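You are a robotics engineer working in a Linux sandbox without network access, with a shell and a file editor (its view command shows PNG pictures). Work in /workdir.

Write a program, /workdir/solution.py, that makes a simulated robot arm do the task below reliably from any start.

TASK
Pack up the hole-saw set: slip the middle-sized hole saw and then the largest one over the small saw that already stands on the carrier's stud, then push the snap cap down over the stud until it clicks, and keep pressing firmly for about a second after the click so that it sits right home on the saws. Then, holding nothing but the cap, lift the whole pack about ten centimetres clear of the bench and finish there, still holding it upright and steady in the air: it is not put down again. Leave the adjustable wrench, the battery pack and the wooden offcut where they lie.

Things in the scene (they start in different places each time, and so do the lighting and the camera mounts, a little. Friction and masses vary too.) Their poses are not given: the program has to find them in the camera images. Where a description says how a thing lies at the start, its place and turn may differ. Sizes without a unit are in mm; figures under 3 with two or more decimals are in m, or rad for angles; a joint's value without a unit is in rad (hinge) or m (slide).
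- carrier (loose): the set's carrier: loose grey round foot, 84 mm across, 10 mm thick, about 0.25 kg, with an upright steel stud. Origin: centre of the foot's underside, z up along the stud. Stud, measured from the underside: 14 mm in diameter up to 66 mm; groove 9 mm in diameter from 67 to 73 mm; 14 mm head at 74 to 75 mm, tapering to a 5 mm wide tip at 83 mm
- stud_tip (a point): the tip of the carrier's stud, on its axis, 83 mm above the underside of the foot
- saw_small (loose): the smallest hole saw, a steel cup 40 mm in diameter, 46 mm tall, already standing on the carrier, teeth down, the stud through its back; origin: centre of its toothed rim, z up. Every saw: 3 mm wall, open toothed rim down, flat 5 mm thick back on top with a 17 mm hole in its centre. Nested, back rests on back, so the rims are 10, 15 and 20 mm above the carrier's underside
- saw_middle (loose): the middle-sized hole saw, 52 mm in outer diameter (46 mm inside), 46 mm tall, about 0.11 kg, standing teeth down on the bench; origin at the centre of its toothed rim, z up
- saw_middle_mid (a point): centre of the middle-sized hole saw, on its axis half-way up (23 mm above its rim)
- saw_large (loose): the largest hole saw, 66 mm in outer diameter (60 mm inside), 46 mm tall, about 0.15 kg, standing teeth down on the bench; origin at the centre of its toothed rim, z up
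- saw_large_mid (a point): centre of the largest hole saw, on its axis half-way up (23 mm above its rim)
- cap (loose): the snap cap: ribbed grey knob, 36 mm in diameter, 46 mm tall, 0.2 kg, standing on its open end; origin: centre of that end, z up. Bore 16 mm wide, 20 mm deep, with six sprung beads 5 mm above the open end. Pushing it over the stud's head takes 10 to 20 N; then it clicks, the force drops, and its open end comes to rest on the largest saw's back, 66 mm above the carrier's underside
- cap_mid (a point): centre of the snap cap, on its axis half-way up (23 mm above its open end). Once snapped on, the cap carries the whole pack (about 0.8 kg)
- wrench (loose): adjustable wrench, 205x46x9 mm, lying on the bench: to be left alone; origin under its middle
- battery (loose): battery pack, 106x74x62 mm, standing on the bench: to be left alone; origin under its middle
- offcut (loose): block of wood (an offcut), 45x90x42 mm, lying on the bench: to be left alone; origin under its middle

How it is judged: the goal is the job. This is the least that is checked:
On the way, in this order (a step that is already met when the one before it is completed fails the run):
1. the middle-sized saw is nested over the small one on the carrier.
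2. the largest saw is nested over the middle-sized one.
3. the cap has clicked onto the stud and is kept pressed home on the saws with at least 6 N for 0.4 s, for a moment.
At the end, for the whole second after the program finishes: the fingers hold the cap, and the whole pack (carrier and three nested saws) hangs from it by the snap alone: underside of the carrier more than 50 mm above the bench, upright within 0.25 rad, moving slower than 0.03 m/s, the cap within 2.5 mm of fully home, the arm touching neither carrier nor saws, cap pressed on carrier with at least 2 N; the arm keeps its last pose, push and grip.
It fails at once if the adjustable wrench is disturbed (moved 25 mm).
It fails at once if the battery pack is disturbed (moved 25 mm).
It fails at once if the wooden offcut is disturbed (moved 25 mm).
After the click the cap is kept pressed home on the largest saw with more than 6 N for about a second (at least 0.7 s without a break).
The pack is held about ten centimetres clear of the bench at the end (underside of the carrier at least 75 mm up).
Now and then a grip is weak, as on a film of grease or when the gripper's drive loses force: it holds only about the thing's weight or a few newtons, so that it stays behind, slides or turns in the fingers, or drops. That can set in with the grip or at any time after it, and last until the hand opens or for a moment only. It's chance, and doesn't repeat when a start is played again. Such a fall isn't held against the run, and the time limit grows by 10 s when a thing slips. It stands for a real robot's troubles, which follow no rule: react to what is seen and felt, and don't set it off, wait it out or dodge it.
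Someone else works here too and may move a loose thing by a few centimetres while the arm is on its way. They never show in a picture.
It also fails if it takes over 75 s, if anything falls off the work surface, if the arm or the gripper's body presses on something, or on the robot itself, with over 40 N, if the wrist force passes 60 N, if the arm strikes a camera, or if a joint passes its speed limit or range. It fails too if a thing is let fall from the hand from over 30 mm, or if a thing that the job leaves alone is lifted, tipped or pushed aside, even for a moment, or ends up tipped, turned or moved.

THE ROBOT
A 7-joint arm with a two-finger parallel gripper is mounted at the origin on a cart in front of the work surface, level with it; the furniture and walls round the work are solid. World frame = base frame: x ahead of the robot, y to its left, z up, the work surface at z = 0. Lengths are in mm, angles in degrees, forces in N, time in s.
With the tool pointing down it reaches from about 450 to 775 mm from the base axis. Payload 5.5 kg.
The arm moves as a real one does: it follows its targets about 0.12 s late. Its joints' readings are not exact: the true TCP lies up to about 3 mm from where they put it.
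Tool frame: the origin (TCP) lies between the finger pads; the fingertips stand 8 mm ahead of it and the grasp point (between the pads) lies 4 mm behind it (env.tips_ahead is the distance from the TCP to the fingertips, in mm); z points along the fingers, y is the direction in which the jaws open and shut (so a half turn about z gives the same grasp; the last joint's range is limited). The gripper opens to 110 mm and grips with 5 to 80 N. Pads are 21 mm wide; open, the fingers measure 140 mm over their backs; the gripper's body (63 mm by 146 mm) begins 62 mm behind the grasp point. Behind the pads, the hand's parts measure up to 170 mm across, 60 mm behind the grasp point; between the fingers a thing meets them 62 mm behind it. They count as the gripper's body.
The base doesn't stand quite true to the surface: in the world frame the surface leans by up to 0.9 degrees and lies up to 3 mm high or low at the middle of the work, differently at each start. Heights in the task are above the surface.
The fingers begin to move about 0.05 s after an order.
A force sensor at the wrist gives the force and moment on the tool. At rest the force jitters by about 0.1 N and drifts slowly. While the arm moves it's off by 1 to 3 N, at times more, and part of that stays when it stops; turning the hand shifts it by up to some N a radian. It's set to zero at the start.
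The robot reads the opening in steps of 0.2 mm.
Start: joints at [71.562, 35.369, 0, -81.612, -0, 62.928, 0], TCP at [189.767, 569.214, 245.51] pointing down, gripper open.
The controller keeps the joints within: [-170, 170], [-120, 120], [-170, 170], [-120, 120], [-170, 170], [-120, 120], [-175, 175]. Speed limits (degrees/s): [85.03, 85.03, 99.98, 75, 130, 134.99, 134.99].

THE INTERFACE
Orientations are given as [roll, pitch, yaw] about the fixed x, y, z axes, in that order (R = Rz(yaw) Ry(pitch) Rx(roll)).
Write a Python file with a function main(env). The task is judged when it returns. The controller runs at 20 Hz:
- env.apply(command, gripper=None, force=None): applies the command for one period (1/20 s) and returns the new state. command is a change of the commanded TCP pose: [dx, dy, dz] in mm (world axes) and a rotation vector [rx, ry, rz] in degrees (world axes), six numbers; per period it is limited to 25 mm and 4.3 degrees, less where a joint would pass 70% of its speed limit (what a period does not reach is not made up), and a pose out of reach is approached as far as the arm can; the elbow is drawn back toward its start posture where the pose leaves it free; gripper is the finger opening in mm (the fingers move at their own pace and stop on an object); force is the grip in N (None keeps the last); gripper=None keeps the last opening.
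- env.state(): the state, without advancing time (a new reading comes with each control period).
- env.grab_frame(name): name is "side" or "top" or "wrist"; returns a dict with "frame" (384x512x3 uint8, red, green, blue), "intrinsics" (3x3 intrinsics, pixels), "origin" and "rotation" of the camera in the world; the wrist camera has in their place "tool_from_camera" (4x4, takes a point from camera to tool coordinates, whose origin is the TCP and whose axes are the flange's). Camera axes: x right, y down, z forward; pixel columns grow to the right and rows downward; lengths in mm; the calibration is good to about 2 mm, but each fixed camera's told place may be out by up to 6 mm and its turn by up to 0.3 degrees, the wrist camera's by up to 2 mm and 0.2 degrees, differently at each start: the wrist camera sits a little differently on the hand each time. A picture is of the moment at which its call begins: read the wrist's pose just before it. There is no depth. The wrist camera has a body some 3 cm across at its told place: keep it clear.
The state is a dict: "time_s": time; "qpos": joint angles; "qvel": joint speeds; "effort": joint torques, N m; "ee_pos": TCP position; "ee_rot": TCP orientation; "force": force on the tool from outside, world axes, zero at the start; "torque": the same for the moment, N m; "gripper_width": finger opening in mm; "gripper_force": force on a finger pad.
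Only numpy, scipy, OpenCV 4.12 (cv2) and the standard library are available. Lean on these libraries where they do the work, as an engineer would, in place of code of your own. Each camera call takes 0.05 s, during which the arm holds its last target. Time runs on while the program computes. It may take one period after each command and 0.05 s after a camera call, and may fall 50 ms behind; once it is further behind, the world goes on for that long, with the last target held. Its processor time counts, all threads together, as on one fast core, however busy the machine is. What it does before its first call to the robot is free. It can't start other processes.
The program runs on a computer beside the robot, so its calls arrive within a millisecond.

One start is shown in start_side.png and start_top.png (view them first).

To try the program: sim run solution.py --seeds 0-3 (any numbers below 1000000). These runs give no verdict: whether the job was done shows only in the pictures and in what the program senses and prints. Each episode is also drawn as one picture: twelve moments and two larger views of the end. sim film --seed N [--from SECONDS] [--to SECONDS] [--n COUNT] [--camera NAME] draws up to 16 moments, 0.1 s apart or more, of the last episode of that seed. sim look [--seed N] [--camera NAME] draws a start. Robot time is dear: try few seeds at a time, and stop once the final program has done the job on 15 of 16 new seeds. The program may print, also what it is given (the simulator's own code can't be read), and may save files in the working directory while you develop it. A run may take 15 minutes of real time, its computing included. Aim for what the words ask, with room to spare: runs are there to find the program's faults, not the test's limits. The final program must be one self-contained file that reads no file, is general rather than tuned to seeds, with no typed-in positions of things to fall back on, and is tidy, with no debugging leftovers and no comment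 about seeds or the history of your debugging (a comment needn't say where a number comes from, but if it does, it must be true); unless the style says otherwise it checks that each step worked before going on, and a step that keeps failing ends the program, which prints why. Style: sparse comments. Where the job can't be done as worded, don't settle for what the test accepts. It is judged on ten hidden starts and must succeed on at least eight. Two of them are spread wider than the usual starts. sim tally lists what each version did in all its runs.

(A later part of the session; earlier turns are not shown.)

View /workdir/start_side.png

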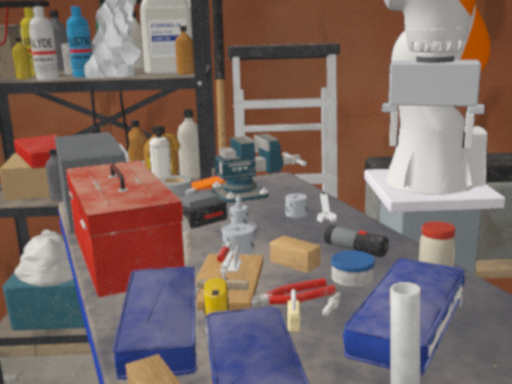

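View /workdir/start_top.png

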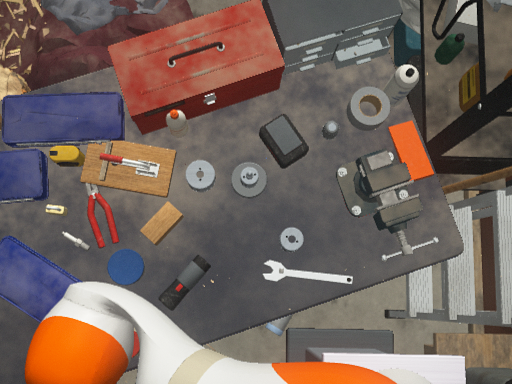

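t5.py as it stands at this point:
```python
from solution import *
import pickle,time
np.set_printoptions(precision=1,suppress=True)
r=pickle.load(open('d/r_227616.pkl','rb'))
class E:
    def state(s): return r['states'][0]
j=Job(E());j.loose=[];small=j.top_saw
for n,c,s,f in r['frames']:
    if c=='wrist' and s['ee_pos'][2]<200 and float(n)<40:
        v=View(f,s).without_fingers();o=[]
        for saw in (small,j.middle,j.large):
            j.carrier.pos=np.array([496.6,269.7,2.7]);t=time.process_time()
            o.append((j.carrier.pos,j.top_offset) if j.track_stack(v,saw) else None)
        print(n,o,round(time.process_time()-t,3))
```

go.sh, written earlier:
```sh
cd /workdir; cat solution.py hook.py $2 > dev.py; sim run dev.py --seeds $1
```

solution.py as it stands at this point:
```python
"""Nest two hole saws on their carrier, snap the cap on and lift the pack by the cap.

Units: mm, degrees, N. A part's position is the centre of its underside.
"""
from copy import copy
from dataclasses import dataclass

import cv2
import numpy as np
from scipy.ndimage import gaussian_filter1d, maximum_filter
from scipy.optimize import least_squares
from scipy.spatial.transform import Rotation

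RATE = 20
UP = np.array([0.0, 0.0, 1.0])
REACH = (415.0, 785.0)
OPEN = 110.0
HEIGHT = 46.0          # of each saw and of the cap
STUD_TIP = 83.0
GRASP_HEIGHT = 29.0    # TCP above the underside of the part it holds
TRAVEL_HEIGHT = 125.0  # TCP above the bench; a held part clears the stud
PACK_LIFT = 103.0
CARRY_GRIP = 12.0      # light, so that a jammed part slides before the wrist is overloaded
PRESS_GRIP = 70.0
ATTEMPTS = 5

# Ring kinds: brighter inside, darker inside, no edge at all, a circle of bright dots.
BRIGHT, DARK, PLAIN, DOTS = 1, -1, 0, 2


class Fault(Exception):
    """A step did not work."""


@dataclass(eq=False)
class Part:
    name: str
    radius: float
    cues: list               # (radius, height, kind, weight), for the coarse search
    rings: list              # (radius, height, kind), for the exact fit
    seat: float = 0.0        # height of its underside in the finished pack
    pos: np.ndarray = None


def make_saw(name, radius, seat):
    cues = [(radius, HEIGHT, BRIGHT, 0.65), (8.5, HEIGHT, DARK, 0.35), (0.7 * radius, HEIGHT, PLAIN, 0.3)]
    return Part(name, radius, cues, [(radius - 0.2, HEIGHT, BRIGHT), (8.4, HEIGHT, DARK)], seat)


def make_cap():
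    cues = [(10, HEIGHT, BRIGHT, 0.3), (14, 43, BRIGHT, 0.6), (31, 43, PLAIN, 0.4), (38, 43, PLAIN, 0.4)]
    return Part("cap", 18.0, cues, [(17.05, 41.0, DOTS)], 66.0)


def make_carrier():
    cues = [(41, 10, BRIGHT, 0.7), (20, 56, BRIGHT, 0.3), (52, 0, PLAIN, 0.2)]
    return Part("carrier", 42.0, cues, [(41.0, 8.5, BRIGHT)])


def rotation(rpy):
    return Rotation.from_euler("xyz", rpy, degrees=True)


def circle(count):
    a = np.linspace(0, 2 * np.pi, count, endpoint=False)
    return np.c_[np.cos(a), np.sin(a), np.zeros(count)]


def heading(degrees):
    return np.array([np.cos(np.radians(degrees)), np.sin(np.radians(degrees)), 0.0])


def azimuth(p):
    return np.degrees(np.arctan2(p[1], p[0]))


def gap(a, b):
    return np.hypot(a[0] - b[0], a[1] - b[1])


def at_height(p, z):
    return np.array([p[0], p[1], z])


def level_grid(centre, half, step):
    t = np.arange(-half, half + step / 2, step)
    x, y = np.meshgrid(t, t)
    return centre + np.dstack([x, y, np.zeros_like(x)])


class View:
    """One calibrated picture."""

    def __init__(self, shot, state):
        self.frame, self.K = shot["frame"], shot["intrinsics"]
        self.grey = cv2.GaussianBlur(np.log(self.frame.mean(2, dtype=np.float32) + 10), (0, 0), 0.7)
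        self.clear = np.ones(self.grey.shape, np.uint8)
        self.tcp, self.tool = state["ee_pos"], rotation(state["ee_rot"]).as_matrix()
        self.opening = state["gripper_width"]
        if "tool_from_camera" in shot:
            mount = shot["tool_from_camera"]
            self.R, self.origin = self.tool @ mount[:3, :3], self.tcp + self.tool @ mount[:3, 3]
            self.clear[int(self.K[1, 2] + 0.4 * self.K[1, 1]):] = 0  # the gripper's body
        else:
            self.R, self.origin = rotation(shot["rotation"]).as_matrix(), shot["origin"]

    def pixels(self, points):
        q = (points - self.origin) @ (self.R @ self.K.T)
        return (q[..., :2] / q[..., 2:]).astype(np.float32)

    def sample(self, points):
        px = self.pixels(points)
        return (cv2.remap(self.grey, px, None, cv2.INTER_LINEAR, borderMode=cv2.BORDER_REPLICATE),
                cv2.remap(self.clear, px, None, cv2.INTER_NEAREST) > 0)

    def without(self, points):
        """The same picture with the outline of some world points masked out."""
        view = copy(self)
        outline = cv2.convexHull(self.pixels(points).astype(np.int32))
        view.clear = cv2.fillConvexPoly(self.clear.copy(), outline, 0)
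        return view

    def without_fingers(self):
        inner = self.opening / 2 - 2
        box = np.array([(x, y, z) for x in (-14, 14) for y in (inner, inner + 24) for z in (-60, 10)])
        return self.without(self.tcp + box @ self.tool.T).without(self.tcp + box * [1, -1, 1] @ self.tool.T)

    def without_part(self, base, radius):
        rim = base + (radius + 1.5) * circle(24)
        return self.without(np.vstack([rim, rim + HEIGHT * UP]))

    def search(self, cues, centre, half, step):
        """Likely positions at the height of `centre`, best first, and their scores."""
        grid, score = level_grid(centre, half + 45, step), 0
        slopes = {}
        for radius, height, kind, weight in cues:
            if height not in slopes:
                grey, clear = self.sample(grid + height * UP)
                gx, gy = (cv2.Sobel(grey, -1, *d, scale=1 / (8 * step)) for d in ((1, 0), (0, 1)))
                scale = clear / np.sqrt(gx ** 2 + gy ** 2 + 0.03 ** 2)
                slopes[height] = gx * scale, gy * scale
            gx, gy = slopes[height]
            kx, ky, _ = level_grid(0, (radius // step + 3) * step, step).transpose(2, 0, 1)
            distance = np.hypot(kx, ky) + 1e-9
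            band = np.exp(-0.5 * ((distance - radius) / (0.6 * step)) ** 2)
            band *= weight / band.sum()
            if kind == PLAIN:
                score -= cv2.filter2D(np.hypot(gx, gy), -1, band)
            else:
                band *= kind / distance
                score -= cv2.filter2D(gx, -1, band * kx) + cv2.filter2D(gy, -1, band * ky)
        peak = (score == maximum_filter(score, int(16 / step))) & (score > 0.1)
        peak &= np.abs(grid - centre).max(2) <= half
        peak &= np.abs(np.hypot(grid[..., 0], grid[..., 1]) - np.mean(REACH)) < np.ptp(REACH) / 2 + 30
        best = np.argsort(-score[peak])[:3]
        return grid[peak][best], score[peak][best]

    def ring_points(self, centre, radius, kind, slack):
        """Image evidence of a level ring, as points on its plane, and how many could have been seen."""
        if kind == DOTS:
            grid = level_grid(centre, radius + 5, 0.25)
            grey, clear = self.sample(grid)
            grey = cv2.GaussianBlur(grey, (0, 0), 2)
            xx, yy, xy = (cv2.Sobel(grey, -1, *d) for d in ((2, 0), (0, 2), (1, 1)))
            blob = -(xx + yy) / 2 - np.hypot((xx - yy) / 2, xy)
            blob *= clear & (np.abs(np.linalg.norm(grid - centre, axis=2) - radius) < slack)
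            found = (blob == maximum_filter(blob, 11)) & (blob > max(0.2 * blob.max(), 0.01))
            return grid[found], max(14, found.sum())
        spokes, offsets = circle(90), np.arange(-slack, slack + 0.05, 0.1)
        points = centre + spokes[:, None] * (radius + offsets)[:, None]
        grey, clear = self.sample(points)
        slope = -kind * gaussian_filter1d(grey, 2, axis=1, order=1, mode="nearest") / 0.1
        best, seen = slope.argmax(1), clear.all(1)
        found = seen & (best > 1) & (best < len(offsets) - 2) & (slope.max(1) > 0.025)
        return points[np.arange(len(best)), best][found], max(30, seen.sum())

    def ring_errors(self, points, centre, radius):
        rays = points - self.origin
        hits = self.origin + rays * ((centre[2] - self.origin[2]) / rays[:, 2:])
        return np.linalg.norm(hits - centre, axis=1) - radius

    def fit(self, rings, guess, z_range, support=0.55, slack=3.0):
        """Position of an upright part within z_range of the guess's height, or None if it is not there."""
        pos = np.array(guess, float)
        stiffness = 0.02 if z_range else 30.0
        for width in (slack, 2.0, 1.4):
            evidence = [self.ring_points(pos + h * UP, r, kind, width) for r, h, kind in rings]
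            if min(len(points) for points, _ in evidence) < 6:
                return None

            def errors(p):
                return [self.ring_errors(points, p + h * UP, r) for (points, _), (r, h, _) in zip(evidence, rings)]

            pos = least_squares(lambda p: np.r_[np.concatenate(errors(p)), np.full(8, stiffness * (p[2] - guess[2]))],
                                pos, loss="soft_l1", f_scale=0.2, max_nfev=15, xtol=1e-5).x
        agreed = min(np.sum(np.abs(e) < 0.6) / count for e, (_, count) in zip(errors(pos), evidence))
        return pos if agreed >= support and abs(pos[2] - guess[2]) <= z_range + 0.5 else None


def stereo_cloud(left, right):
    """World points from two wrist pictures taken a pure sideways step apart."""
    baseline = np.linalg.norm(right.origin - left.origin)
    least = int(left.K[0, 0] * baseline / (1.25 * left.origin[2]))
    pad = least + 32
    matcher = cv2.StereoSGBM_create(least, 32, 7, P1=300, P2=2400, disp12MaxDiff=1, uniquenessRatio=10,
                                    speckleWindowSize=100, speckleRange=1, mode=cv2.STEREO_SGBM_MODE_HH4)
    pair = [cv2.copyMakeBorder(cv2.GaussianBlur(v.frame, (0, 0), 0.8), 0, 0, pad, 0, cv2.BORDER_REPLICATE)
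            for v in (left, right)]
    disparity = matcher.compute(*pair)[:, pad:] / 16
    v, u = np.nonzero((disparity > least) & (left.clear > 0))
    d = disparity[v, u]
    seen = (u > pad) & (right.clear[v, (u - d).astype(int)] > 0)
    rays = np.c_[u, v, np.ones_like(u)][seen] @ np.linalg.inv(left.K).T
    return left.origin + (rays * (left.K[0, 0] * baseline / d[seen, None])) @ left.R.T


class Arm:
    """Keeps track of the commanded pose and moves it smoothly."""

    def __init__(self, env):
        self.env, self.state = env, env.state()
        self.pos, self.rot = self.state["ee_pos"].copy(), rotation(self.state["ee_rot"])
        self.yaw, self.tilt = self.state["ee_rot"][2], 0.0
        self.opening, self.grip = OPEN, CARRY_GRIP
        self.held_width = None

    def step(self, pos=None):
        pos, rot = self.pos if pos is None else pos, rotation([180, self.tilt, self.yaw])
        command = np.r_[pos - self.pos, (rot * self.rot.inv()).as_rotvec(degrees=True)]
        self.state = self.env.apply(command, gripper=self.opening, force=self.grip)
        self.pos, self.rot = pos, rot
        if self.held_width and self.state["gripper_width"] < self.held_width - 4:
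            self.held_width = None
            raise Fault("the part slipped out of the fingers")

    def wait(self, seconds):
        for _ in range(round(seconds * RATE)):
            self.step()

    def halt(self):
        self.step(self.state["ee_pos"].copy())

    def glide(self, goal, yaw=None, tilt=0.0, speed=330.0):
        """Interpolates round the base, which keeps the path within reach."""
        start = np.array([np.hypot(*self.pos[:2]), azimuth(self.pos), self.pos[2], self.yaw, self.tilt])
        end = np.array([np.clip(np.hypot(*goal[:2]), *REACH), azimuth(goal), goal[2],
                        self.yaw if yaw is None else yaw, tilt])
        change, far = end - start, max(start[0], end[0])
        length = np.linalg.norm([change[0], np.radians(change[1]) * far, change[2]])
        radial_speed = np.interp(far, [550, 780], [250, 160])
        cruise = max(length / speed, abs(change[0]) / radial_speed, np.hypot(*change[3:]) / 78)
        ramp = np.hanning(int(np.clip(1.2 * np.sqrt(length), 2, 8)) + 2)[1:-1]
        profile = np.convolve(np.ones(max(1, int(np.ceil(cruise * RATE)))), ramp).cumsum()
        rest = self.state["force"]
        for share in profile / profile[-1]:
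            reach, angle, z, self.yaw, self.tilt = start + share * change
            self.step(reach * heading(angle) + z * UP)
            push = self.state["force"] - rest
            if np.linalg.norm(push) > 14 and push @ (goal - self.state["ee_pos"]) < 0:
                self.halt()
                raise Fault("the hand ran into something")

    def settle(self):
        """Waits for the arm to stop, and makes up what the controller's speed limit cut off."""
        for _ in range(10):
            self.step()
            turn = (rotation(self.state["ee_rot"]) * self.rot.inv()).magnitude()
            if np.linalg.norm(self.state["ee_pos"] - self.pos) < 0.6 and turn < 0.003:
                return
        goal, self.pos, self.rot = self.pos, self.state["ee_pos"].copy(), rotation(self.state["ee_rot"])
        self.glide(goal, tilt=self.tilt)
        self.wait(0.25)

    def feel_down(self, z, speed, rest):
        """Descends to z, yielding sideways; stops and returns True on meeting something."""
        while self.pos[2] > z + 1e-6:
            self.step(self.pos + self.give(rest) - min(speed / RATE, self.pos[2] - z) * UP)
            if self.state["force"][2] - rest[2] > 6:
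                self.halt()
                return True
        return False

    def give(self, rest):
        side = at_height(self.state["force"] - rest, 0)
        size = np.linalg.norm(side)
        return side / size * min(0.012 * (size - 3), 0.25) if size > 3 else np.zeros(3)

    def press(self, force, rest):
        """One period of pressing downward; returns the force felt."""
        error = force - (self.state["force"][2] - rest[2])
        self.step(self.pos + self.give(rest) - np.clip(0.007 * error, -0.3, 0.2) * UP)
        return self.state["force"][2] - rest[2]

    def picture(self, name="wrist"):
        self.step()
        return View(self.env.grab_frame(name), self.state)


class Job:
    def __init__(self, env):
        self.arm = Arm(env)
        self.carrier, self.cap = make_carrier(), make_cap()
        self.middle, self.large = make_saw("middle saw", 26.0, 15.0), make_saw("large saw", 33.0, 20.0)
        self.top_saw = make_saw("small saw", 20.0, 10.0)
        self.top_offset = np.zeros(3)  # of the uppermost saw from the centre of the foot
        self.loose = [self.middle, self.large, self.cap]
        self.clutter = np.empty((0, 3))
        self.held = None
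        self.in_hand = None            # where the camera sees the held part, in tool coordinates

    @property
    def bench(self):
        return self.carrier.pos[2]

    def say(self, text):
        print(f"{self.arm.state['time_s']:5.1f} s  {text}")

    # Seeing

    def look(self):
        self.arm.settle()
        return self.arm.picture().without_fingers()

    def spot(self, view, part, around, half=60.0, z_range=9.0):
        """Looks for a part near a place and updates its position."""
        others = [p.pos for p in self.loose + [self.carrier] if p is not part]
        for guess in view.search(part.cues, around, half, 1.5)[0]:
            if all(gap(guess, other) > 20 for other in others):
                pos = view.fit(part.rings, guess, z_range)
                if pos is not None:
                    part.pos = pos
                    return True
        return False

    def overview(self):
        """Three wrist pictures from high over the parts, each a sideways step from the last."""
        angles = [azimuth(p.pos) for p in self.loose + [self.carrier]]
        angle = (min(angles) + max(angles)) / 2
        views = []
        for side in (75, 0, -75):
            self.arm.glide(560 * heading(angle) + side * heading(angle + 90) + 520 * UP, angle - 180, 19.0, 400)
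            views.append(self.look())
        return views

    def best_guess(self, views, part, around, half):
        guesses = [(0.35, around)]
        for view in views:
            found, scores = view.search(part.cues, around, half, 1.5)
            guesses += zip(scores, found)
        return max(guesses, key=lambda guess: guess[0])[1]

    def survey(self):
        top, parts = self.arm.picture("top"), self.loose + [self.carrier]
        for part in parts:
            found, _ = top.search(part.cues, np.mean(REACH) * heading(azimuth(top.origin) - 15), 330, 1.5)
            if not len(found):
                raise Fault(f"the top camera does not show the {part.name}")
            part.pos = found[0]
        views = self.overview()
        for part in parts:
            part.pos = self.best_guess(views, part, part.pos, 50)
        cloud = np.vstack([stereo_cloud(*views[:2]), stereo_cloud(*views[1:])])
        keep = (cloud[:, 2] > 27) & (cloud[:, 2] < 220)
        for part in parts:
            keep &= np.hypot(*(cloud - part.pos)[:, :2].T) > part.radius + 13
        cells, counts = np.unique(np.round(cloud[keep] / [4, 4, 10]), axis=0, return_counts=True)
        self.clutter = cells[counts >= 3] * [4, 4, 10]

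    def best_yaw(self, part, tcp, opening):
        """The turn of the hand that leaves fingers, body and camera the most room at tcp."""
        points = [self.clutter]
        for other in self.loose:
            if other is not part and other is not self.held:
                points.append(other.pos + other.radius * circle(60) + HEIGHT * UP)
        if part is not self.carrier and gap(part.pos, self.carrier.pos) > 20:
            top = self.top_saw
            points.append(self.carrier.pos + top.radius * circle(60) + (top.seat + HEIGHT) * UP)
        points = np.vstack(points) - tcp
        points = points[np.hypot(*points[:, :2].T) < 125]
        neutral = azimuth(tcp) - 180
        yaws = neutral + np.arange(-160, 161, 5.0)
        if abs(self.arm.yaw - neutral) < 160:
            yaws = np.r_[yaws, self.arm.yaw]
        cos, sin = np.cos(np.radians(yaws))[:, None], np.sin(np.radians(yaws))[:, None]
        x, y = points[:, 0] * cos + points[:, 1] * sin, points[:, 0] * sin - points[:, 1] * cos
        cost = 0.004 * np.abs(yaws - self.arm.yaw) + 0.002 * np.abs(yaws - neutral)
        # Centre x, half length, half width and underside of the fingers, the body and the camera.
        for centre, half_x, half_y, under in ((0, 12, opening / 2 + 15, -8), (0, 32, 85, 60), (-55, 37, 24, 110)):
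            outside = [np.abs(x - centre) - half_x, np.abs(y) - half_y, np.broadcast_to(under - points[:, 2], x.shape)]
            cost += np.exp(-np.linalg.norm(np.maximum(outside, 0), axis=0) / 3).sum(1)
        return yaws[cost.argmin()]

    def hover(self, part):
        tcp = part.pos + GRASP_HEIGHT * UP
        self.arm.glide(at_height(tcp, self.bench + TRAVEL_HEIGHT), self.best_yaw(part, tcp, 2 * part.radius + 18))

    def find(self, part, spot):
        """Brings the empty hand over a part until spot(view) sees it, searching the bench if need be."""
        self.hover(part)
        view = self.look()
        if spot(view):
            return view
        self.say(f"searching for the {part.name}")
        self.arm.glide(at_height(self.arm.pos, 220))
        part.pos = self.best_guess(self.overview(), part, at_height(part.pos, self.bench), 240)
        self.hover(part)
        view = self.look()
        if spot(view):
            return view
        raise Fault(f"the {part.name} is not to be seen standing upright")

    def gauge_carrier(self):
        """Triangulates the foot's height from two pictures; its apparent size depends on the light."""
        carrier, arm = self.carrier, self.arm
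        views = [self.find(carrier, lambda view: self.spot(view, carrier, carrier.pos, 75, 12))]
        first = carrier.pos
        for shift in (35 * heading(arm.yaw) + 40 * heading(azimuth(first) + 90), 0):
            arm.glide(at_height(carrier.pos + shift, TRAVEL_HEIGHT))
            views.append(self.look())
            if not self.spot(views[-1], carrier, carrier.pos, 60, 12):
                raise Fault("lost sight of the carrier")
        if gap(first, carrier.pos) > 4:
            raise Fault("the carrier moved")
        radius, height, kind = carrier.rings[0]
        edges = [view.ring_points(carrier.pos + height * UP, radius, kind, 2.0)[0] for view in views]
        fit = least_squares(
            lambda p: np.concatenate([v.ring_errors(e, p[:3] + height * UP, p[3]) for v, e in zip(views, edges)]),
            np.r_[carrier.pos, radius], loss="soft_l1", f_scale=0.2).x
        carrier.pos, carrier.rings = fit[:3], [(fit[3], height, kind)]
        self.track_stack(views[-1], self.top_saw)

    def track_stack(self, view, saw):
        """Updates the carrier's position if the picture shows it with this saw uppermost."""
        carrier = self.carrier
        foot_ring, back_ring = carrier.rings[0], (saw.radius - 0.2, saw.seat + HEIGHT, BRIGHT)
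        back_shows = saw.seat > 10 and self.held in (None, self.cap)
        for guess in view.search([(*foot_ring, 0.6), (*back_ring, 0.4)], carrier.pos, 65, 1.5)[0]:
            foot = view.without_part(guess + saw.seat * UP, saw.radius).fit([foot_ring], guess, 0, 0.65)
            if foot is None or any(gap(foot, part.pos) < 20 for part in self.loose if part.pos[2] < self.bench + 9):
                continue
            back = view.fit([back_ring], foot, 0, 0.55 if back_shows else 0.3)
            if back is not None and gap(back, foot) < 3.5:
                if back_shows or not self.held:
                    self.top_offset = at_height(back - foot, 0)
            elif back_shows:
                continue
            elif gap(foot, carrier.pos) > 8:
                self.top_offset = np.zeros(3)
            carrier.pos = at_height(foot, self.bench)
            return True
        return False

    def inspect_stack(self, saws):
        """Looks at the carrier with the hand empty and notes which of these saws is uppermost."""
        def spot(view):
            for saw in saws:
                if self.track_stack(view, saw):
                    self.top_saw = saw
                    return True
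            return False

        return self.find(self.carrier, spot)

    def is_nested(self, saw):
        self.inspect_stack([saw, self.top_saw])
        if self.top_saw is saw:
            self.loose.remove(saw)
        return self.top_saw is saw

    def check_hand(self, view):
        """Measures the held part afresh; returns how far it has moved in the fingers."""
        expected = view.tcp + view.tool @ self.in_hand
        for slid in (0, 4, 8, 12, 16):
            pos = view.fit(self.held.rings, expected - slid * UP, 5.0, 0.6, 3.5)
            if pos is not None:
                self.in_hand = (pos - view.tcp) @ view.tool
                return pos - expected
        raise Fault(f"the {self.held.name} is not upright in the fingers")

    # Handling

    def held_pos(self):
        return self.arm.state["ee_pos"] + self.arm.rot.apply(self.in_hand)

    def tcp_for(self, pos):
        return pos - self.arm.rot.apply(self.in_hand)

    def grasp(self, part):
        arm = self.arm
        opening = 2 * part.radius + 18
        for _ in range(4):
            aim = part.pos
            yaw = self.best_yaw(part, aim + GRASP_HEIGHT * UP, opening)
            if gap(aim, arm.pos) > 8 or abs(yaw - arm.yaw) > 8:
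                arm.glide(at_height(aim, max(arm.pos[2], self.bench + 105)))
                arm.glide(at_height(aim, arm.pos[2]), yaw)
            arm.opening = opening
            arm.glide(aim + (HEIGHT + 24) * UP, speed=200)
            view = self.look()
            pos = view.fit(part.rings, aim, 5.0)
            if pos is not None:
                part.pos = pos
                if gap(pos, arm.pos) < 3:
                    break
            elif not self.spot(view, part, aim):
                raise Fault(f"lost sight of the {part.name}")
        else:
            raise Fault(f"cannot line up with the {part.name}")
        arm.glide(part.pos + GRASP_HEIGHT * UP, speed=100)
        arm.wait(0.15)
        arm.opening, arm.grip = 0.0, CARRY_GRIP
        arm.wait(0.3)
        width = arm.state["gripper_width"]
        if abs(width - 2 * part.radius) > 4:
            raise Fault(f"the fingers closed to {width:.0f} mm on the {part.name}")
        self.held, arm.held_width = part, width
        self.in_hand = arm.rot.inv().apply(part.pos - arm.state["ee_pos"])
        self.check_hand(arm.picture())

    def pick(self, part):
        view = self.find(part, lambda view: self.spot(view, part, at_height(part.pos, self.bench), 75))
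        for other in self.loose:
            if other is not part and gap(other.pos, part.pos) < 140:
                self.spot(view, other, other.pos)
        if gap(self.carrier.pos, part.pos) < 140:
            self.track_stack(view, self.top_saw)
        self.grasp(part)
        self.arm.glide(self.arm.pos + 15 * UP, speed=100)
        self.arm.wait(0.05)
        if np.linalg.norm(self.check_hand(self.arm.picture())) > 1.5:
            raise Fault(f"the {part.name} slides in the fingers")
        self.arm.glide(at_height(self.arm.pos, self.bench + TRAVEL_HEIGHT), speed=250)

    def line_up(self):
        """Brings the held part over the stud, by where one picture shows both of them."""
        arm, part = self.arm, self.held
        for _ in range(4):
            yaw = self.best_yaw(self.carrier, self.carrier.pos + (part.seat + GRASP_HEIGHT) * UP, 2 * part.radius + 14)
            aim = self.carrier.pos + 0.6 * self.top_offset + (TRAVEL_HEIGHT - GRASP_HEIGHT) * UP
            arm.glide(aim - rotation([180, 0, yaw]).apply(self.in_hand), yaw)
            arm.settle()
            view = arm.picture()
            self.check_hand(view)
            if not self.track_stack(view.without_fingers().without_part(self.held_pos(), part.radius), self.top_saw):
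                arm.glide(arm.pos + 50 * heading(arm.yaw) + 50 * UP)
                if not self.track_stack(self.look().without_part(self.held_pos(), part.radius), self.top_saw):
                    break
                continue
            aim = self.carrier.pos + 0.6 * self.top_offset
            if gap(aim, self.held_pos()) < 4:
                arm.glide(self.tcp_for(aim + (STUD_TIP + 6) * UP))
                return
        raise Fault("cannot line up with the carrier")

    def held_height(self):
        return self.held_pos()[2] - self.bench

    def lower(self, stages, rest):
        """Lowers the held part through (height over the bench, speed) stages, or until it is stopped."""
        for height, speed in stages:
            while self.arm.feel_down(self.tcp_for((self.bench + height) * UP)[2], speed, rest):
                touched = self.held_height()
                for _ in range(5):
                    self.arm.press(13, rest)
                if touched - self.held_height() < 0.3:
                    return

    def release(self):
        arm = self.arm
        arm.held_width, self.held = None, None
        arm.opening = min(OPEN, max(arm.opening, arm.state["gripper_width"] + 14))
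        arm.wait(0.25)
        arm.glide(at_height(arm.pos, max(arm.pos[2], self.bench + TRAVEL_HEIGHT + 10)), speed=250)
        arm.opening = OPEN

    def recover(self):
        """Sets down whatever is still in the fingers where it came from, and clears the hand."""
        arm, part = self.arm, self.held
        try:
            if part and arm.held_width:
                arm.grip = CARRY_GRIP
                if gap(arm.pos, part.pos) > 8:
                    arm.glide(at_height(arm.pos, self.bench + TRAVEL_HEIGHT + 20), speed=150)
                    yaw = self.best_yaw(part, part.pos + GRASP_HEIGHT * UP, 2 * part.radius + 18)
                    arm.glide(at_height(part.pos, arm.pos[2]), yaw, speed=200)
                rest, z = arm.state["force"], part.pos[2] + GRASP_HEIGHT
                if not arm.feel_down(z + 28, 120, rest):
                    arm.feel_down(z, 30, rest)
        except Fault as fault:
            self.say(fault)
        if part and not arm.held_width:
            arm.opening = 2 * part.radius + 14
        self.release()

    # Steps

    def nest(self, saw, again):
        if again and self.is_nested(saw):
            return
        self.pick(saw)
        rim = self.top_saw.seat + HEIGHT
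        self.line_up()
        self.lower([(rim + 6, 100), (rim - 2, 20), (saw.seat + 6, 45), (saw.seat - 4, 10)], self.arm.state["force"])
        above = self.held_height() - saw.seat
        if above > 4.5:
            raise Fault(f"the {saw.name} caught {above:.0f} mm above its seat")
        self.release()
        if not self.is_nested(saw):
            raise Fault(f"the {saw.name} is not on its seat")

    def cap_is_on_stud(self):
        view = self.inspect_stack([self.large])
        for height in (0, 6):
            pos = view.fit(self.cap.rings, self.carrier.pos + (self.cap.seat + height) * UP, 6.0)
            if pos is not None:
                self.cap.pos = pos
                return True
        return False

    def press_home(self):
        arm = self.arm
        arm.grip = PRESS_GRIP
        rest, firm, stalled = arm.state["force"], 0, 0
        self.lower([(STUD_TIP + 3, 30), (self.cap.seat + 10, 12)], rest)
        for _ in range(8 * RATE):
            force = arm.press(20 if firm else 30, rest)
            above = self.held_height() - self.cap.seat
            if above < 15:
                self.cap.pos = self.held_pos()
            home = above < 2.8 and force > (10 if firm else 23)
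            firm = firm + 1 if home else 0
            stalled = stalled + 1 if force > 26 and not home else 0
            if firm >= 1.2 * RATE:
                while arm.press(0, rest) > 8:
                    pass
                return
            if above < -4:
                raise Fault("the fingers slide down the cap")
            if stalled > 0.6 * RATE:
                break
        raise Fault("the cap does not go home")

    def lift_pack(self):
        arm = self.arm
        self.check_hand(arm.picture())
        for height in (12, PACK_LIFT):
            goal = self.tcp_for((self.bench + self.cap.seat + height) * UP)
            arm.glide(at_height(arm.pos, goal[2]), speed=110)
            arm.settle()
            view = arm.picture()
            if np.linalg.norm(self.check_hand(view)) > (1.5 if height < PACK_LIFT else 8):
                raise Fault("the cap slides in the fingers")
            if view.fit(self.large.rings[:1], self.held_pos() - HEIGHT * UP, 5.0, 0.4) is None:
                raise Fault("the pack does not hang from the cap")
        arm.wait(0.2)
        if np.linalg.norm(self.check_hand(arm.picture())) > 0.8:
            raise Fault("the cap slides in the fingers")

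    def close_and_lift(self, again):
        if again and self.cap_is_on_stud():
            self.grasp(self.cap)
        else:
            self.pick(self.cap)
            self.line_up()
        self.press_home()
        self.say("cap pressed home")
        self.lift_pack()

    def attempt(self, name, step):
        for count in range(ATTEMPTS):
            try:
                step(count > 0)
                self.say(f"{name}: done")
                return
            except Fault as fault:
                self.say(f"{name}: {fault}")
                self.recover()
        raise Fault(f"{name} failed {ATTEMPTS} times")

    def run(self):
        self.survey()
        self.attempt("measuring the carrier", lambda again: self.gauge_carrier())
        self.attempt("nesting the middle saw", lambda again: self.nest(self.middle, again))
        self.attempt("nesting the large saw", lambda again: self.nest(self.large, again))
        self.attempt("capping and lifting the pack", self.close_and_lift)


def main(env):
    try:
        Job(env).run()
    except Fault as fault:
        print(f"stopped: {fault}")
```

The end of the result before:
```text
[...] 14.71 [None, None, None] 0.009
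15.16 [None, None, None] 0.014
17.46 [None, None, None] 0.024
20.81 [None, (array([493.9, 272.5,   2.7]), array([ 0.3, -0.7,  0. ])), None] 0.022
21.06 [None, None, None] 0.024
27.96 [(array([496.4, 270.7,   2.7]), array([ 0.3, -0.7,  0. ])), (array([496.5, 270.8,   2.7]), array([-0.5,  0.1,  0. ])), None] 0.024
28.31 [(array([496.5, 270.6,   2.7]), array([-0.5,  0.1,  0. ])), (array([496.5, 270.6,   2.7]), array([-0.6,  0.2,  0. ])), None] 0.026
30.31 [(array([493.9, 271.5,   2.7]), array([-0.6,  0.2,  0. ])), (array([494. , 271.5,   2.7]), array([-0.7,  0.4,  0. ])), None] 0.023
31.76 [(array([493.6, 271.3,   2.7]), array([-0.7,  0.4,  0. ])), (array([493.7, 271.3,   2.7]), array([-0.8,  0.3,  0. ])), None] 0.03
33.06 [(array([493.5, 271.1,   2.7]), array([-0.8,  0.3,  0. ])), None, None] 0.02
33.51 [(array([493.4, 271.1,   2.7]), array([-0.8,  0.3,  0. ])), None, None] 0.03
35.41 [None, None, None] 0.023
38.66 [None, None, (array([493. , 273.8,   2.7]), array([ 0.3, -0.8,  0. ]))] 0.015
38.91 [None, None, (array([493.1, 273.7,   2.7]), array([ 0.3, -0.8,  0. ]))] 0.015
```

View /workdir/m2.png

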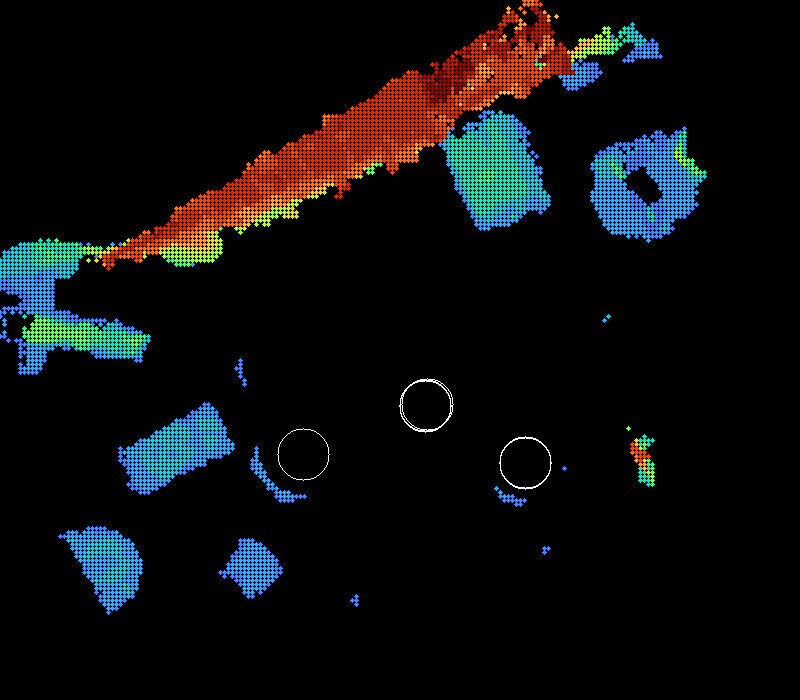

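```bash
cd /workdir; cat > t6.py <<'E'
from solution import *
import pickle,glob
np.set_printoptions(precision=1,suppress=True,linewidth=200)
r=pickle.load(open('d/r_227616.pkl','rb'))
L=[(View(f,s),[493.9,272.5,2.7]) for n,c,s,f in r['frames'] if n=='21.06']+[(View(f,s),[496.8,269.8,2.7]) for n,c,s,f in r['frames'] if n=='9.81']
for f in sorted(glob.glob('d/p2_*')):
    o,P=pickle.load(open(f,'rb'))
    L+=[(View(f,s),[*P['car'],0]) for n,c,s,f in o if n=='car']
rows=[]
for v,p in L:
    g=v.search([(41,8.5,1,1)],np.array(p),30,1.5)[0][0];p=v.fit([(41,8.5,1)],g,0,.1)
    pts=p+8.5*UP+circle(720)[:,None]*np.arange(36,46,.1)[:,None]
    px=v.pixels(pts);im=cv2.remap(v.frame,px,None,cv2.INTER_CUBIC)[...,::-1].transpose(1,0,2).copy()
    e,n=v.ring_points(p+8.5*UP,41,1,1.4);d=e-p
    for q in d: cv2.circle(im,(int(np.degrees(np.arctan2(q[1],q[0]))%360*2),int((np.hypot(*q[:2])-36)*10)),1,(0,0,255),-1)
    rows.append(cv2.resize(im,None,fx=2,fy=2));print(p,len(e),n,np.mean(abs(np.hypot(*d[:,:2].T)-41)<.6))
cv2.imwrite('m2.png',np.vstack(rows))
E
python3 t6.py
```

View /workdir/m2.png

```text
[494.  272.5   2.7] 69 90 0.5942028985507246
[496.7 269.7   2.7] 90 90 0.8
[404.7 332.4  -0. ] 90 90 0.8111111111111111
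Traceback (most recent call last):
  File "/workdir/t6.py", line 12, in <module>
    pts=p+8.5*UP+circle(720)[:,None]*np.arange(36,46,.1)[:,None]
        ~^~~~~~~
TypeError: unsupported operand type(s) for +: 'NoneType' and 'float'
```

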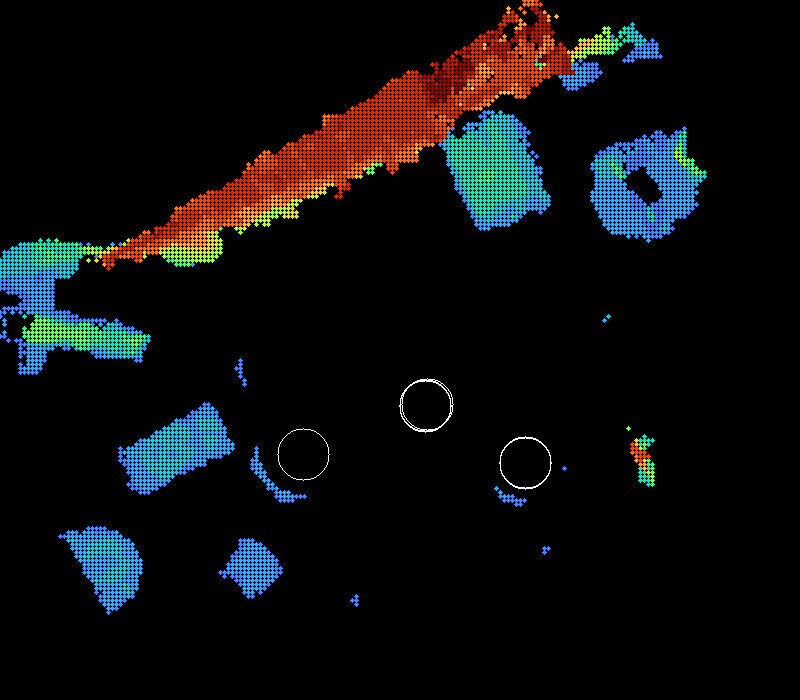

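```bash
cd /workdir; sed -i 's/p=v.fit(\[(41,8.5,1)\],g,0,.1)/print("g",g,v.fit([(41,8.5,1)],g,0,.1));p=v.fit([(41,8.5,1)],g,15,.1)/' t6.py; python3 t6.py
```

View /workdir/m2.png

```text
g [493.9 272.5   2.7] [494.  272.5   2.7]
[493.5 272.8  -0.9] 68 90 0.7941176470588235
g [495.3 269.8   2.7] [496.7 269.7   2.7]
[496.6 269.7   2.2] 90 90 0.8
g [404.5 331.5   0. ] [404.7 332.4  -0. ]
[404.4 332.3  -1.1] 90 90 0.8333333333333334
g [494.5 408.    0. ] None
[493.7 406.1  -6.9] 90 90 0.9888888888888889
g [496. 312.   0.] None
[493.7 310.2  -8.6] 90 90 1.0
g [584.5 399.    0. ] [585.5 399.1  -0. ]
[587.4 400.3   2.9] 87 90 0.6666666666666666
```

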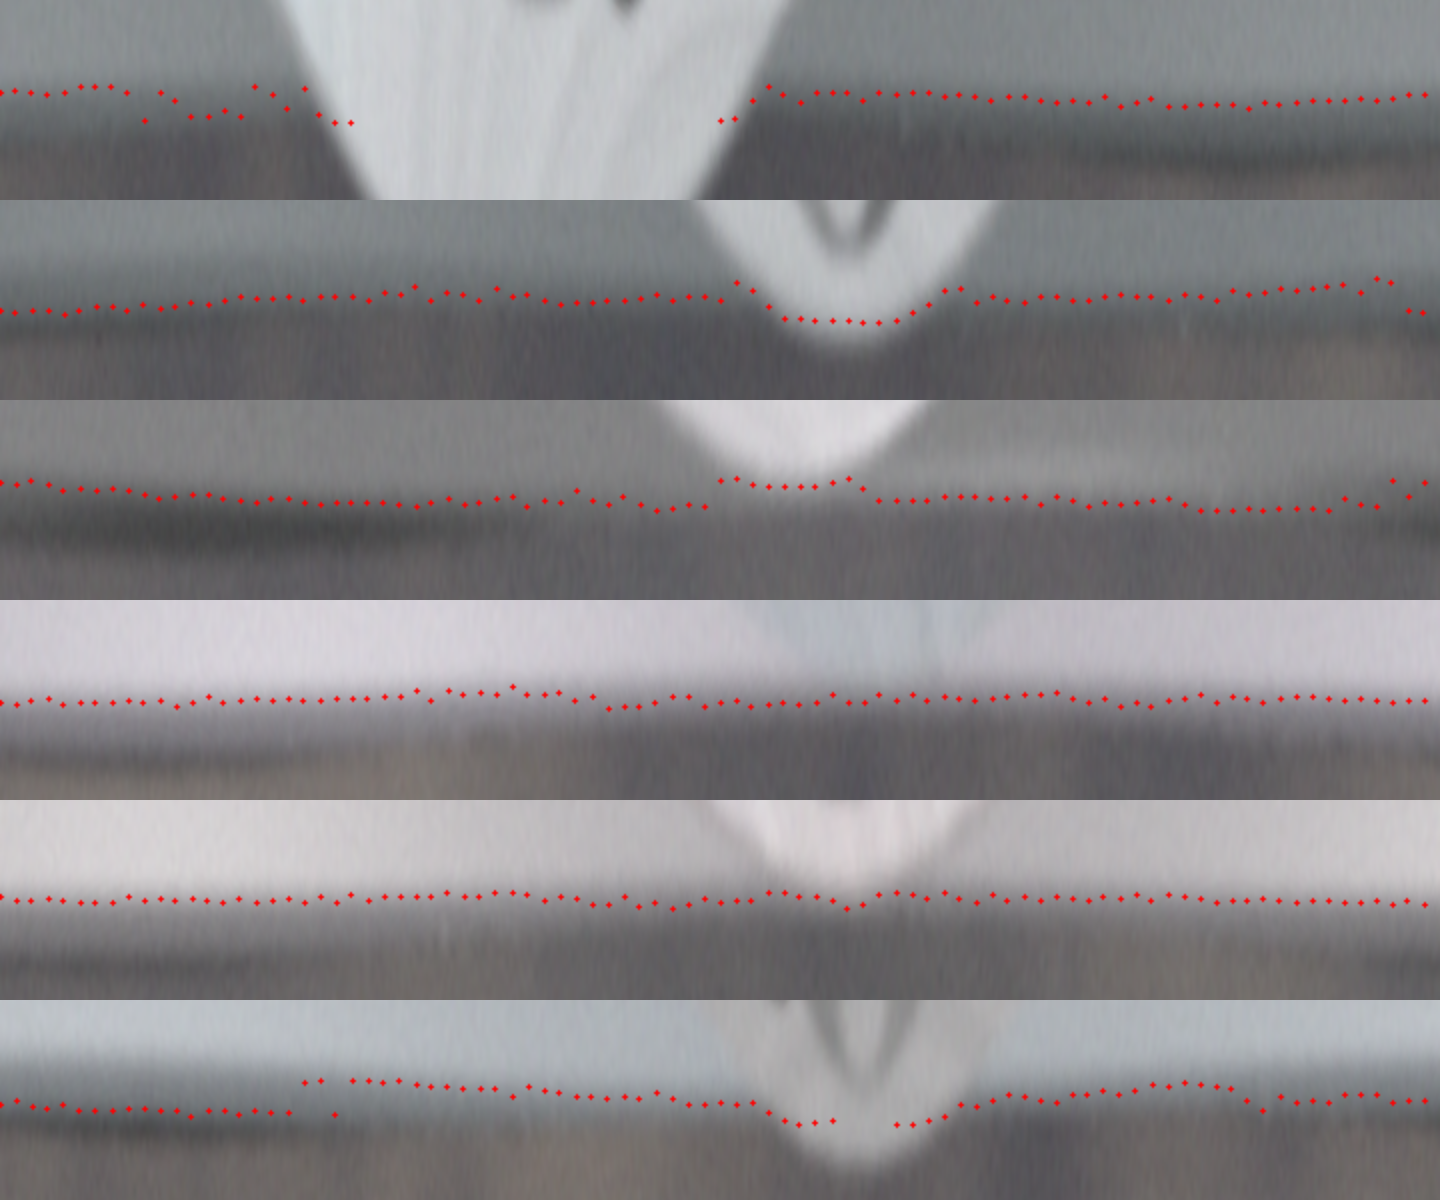

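```bash
cd /workdir; cat > ed.py <<'E'
s=open('solution.py').read()
def rep(a,b):
    global s
    assert s.count(a)==1,(s.count(a),a)
    s=s.replace(a,b)
def between(a,b,new):
    global s
    i=s.index(a);j=s.index(b,i);s=s[:i]+new+s[j:]
def save(): open('solution.py','w').write(s)
E
python3 - <<'E'
from ed import *
rep("np.log(self.frame.mean(2, dtype=np.float32) + 10)","self.frame.mean(2, dtype=np.float32) + 10")
rep("cv2.Sobel(grey, -1, *d, scale=1 / (8 * step))","cv2.Sobel(np.log(grey), -1, *d, scale=1 / (8 * step))")
rep("grey = cv2.GaussianBlur(grey, (0, 0), 2)","grey = cv2.GaussianBlur(np.log(grey), (0, 0), 2)")
rep("""# Ring kinds: brighter inside, darker inside, no edge at all, a circle of bright dots.
BRIGHT, DARK, PLAIN, DOTS = 1, -1, 0, 2""","""# Ring kinds: brighter inside, the same with a chamfer, darker inside, no edge, a circle of bright dots.
BRIGHT, CHAMFERED, DARK, PLAIN, DOTS = range(5)""")
rep("band *= kind / distance","band *= (-1 if kind == DARK else 1) / distance")
between("        spokes, offsets = circle(90)","    def ring_errors",'''        blur = 1.0 if kind == CHAMFERED else 0.2
        offsets = np.arange(-slack - 2 * blur, slack + 2 * blur + 0.05, 0.1)
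        points = centre + circle(90)[:, None] * (radius + offsets)[:, None]
        grey, clear = self.sample(points)
        slope = gaussian_filter1d(grey, blur / 0.1, axis=1, order=1, mode="nearest") / (0.1 * grey.mean())
        slope *= 1 if kind == DARK else -1
        best, seen = slope.argmax(1), clear[:, np.abs(offsets) <= slack].all(1)
        found = seen & (np.abs(offsets[best]) < slack) & (slope.max(1) > 0.02)
        return points[np.arange(len(best)), best][found], max(30, seen.sum())

''')
rep("[(41.0, 8.5, BRIGHT)]","[(40.7, 9.0, CHAMFERED)]")
rep("(radius - 0.2, HEIGHT, BRIGHT), (8.4, HEIGHT, DARK)","(radius - 0.15, HEIGHT, BRIGHT), (8.3, HEIGHT, DARK)")
rep("(saw.radius - 0.2, saw.seat","(saw.rings[0][0], saw.seat")
between("        agreed = min(","def stereo_cloud",'''        for error, (_, count), (_, _, kind) in zip(errors(pos), evidence, rings):
            if np.sum(np.abs(error) < (0.9 if kind == CHAMFERED else 0.6)) < support * count:
                return None
        return pos if abs(pos[2] - guess[2]) <= z_range + 0.5 else None


''')
rep("for side in (75, 0, -75):","for side in (105, 35, -35, -105):")
rep("560 * heading(angle)","520 * heading(angle)")
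rep("Three wrist pictures","Wrist pictures")
rep("np.vstack([stereo_cloud(*views[:2]), stereo_cloud(*views[1:])])","np.vstack([stereo_cloud(*pair) for pair in zip(views, views[1:])])")
rep("> part.radius + 13","> part.radius + np.where(cloud[:, 2] < 42, 24, 13)")
save()
E
cat > t7.py <<'E'
from solution import *
import pickle,glob
np.set_printoptions(precision=2,suppress=True,linewidth=200)
V={n:View(f,s) for n,c,s,f in pickle.load(open('d/p1.pkl','rb')) if c=='wrist'}
m=make_saw('m',26,15);l=make_saw('l',33,20);c=make_carrier()
for n in ('mid170','mid105','mid65','mid28'): print(n,V[n].fit(m.rings,[438,174,1],5),V[n].fit(m.rings[:1],[438,174,1],5))
print('grip',V['grip'].fit(m.rings,[436,177,1],5),V['grip'].fit(m.rings[:1],[436,177,1],5))
for n in ('large170','large105'): print(n,V[n].fit(l.rings,[447.5,396.7,3],5),V[n].fit(l.rings[:1],[447.5,396.7,3],5))
def tri(views,ring,p):
    r,h,k=ring;p=np.r_[p,r]
    for i in range(2):
        E=[v.ring_points(p[:3]+h*UP,p[3],k,2)[0] for v in views]
        p=least_squares(lambda p:np.concatenate([v.ring_errors(e,p[:3]+h*UP,p[3]) for v,e in zip(views,E)]),p,loss='soft_l1',f_scale=.2).x
    return p
r=pickle.load(open('d/r_227616.pkl','rb'))
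S=[([View(f,s) for n,c,s,f in r['frames'] if n in('8.96','9.81')],[496,270]),([V['heldoff'],V['car105']],[496,270])]
for f in sorted(glob.glob('d/p2_*')):
    o,P=pickle.load(open(f,'rb'));S.append(([View(f,s) for n,c,s,f in o if n in('caroff','car')],P['car']))
for vs,p in S:
    v=vs[1];g=v.search(c.cues,np.r_[p,0],30,1.5)[0][0];p=v.fit(c.rings,g,14);q=tri(vs,c.rings[0],p)
    print('single',p,'tri',q,'small',tri(vs,(19.8,56,BRIGHT),q[:3]),'tip',tri(vs,(2.5,83,BRIGHT),q[:3]))
E
python3 t7.py; python3 t5.py
```

```text
mid170 [437.76 174.13   0.67] [437.85 174.28   0.4 ]
mid105 [437.9  173.9    1.18] [438.02 174.08   0.93]
mid65 [438.   173.77   1.51] [438.09 173.94   1.15]
mid28 [438.7  173.92   3.31] [438.16 173.73   1.29]
grip [436.59 177.3    3.67] [436.18 177.16   2.11]
large170 [447.01 396.45   2.74] [447.13 396.6    2.65]
large105 [447.18 396.1    3.37] [447.27 396.29   3.11]
single [496.19 269.35   1.  ] tri [496.56 269.46   2.76  40.35] small [496.84 268.52   2.25  19.59] tip [496.76 267.65   2.86   2.47]
single [496.28 269.29   1.24] tri [496.55 269.18   1.64  40.42] small [496.86 268.36   2.7   19.34] tip [496.86 267.61   3.21   2.51]
single [404.42 332.27  -0.66] tri [404.72 332.28   0.15  40.62] small [404.69 333.14   1.09  19.47] tip [404.75 333.8    2.35   2.63]
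single [494.21 406.47  -6.11] tri [495.77 407.42   0.4   39.63] small [494.4  407.    -5.29  20.66] tip [495.99 407.41  -1.17   2.5 ]
single [494.22 310.5   -7.57] tri [496.16 311.42   0.25  39.45] small [495.64 311.08  -2.3   19.02] tip [494.94 310.66  -1.28   2.51]
single [585.97 399.62  -0.11] tri [587.34 400.36   4.68  39.86] small [586.8  400.39   2.82  20.03] tip [586.56 400.02   3.42   2.46]
8.11 [(array([496.6, 269.6,   2.7]), array([ 0.6, -1. ,  0. ])), None, None] 0.039
8.96 [(array([496.5, 269.2,   2.7]), array([ 0.3, -0.6,  0. ])), None, None] 0.033
9.81 [(array([496.5, 269.6,   2.7]), array([ 0.6, -1. ,  0. ])), None, None] 0.025
11.01 [(array([497.6, 269.7,   2.7]), array([-0. , -1.5,  0. ])), None, None] 0.036
13.41 [(array([495. , 267.9,   2.7]), array([-0. , -1.5,  0. ])), None, None] 0.019
14.71 [None, None, None] 0.01
15.16 [None, None, None] 0.009
17.46 [(array([494.5, 271.1,   2.7]), array([ 0.8, -1. ,  0. ])), None, None] 0.03
20.81 [(array([494.1, 271.9,   2.7]), array([ 0.8, -1. ,  0. ])), (array([494.1, 272. ,   2.7]), array([ 0.1, -0.2,  0. ])), None] 0.028
21.06 [(array([494.1, 271.9,   2.7]), array([ 0.1, -0.2,  0. ])), (array([494.1, 272. ,   2.7]), array([ 0. , -0.1,  0. ])), None] 0.027
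27.96 [(array([496.1, 270.6,   2.7]), array([ 0. , -0.1,  0. ])), (array([496.1, 270.6,   2.7]), array([0. , 0.3, 0. ])), None] 0.028
28.31 [(array([496.1, 270.4,   2.7]), array([0. , 0.3, 0. ])), (array([496.1, 270.4,   2.7]), array([-0. ,  0.4,  0. ])), None] 0.032
30.31 [(array([494.2, 271.2,   2.7]), array([-0. ,  0.4,  0. ])), (array([494.2, 271.2,   2.7]), array([-0.7,  0.6,  0. ])), None] 0.029
31.76 [(array([494. , 271.1,   2.7]), array([-0.7,  0.6,  0. ])), (array([494. , 271.1,   2.7]), array([-1. ,  0.4,  0. ])), None] 0.026
33.06 [(array([493.8, 271.1,   2.7]), array([-1. ,  0.4,  0. ])), None, None] 0.019
33.51 [(array([493.8, 271.1,   2.7]), array([-1. ,  0.4,  0. ])), None, None] 0.018
35.41 [(array([494. , 271.6,   2.7]), array([-1. ,  0.4,  0. ])), None, None] 0.031
38.66 [(array([493.4, 273.3,   2.7]), array([-1. ,  0.4,  0. ])), None, (array([493.3, 273.3,   2.7]), array([ 0. , -0.2,  0. ]))] 0.021
38.91 [(array([493.3, 273.3,   2.7]), array([ 0. , -0.2,  0. ])), None, (array([493.3, 273.3,   2.7]), array([ 0.1, -0.2,  0. ]))] 0.019
```

```bash
cd /workdir; python3 - <<'E'
from ed import *
rep("[(40.7, 9.0, CHAMFERED)]","[(40.2, 9.0, CHAMFERED)]")
rep("carrier.pos, 75, 12))]","carrier.pos, 75, 14))]")
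rep("carrier.pos, 60, 12):","carrier.pos, 60, 10):")
rep("# (radius, height, kind), for the exact fit","# (radius, height, kind): the first is fitted, the others confirm it")
between("        pos = np.array(guess, float)","def stereo_cloud",'''        pos, (radius, height, kind) = np.array(guess, float), rings[0]
        stiffness = 0.03 if z_range else 100.0
        for width in (slack, 2.0, 1.4):
            points, _ = self.ring_points(pos + height * UP, radius, kind, width)
            if len(points) < 6:
                return None
            pos = least_squares(
                lambda p: np.r_[self.ring_errors(points, p + height * UP, radius), stiffness * (p[2] - guess[2])],
                pos, loss="soft_l1", f_scale=0.2, max_nfev=20, xtol=1e-6).x
        for radius, height, kind in rings:
            points, possible = self.ring_points(pos + height * UP, radius, kind, 1.6)
            errors = np.abs(self.ring_errors(points, pos + height * UP, radius))
            if np.sum(errors < (0.6 if kind in (BRIGHT, DOTS) else 1.0)) < support * possible:
                return None
        return pos if abs(pos[2] - guess[2]) <= z_range + 0.5 else None


''')
rep('''above its seat")
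''','''above its seat")
        if above > -3:
            self.carrier.pos = self.carrier.pos + above * UP
''')
save()
E
python3 t5.py | cut -c1-150; bash go.sh 0
```

```text
8.11 [(array([496.8, 269.7,   2.7]), array([ 0.3, -1.2,  0. ])), None, None] 0.037
8.96 [(array([496.5, 269.4,   2.7]), array([ 0.3, -0.7,  0. ])), None, None] 0.029
9.81 [(array([496.8, 269.7,   2.7]), array([ 0.3, -1.1,  0. ])), None, None] 0.04
11.01 [(array([497.2, 269.3,   2.7]), array([ 0.4, -1. ,  0. ])), None, None] 0.039
13.41 [(array([495.2, 267.4,   2.7]), array([ 0.4, -1. ,  0. ])), None, None] 0.02
14.71 [None, None, None] 0.011
15.16 [None, None, None] 0.018
17.46 [(array([494.9, 270.7,   2.7]), array([ 0.3, -0.8,  0. ])), None, None] 0.032
20.81 [(array([494.6, 271.6,   2.7]), array([ 0.3, -0.8,  0. ])), (array([494.6, 271.6,   2.7]), array([-0.4,  0.2,  0. ])), None] 0.034
21.06 [(array([494.6, 271.6,   2.7]), array([-0.4,  0.2,  0. ])), (array([494.6, 271.6,   2.7]), array([-0.4,  0.3,  0. ])), None] 0.03
27.96 [None, (array([496.6, 270.7,   2.7]), array([-0.6,  0.2,  0. ])), None] 0.033
28.31 [None, (array([496.6, 270.6,   2.7]), array([-0.6,  0.2,  0. ])), None] 0.035
30.31 [(array([493.9, 271.8,   2.7]), array([-0.6,  0.2,  0. ])), (array([493.9, 271.8,   2.7]), array([-0.4,  0. ,  0. ])), None] 0.033
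31.76 [(array([493.6, 271.6,   2.7]), array([-0.4,  0. ,  0. ])), (array([493.6, 271.6,   2.7]), array([-0.6, -0. ,  0. ])), None] 0.027
33.06 [(array([493.5, 271.6,   2.7]), array([-0.6, -0. ,  0. ])), None, None] 0.019
33.51 [(array([493.4, 271.5,   2.7]), array([-0.6, -0. ,  0. ])), None, None] 0.019
35.41 [(array([494.6, 271.3,   2.7]), array([-0.6, -0. ,  0. ])), None, None] 0.031
38.66 [(array([493.9, 273. ,   2.7]), array([-0.6, -0. ,  0. ])), None, (array([493.9, 272.9,   2.7]), array([-0.5,  0.1,  0. ]))] 0.025
38.91 [(array([493.9, 272.9,   2.7]), array([-0.5,  0.1,  0. ])), None, (array([493.8, 272.9,   2.7]), array([-0.4,  0.1,  0. ]))] 0.025
seed 0: ran (47.15 s, 0.7 s of it while the program computed)
  peaks (forces smoothed over 0.04 s; joint_speed as a share of its limit): {'wrist_N': 23.5, 'joint_speed': 0.57}
  printed:
      8.2 s  measuring the carrier: done
     17.5 s  nesting the middle saw: done
     21.1 s  nesting the large saw: the large saw slides in the fingers
     33.0 s  nesting the large saw: done
     43.5 s  cap pressed home
     45.8 s  capping and lifting the pack: done
    tag 230760 end z 199.2 F [ 0.7 -0.3 -7.8]
seed 0 drawn, picture: /workdir/pics/film_8_0.png
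1 run
```

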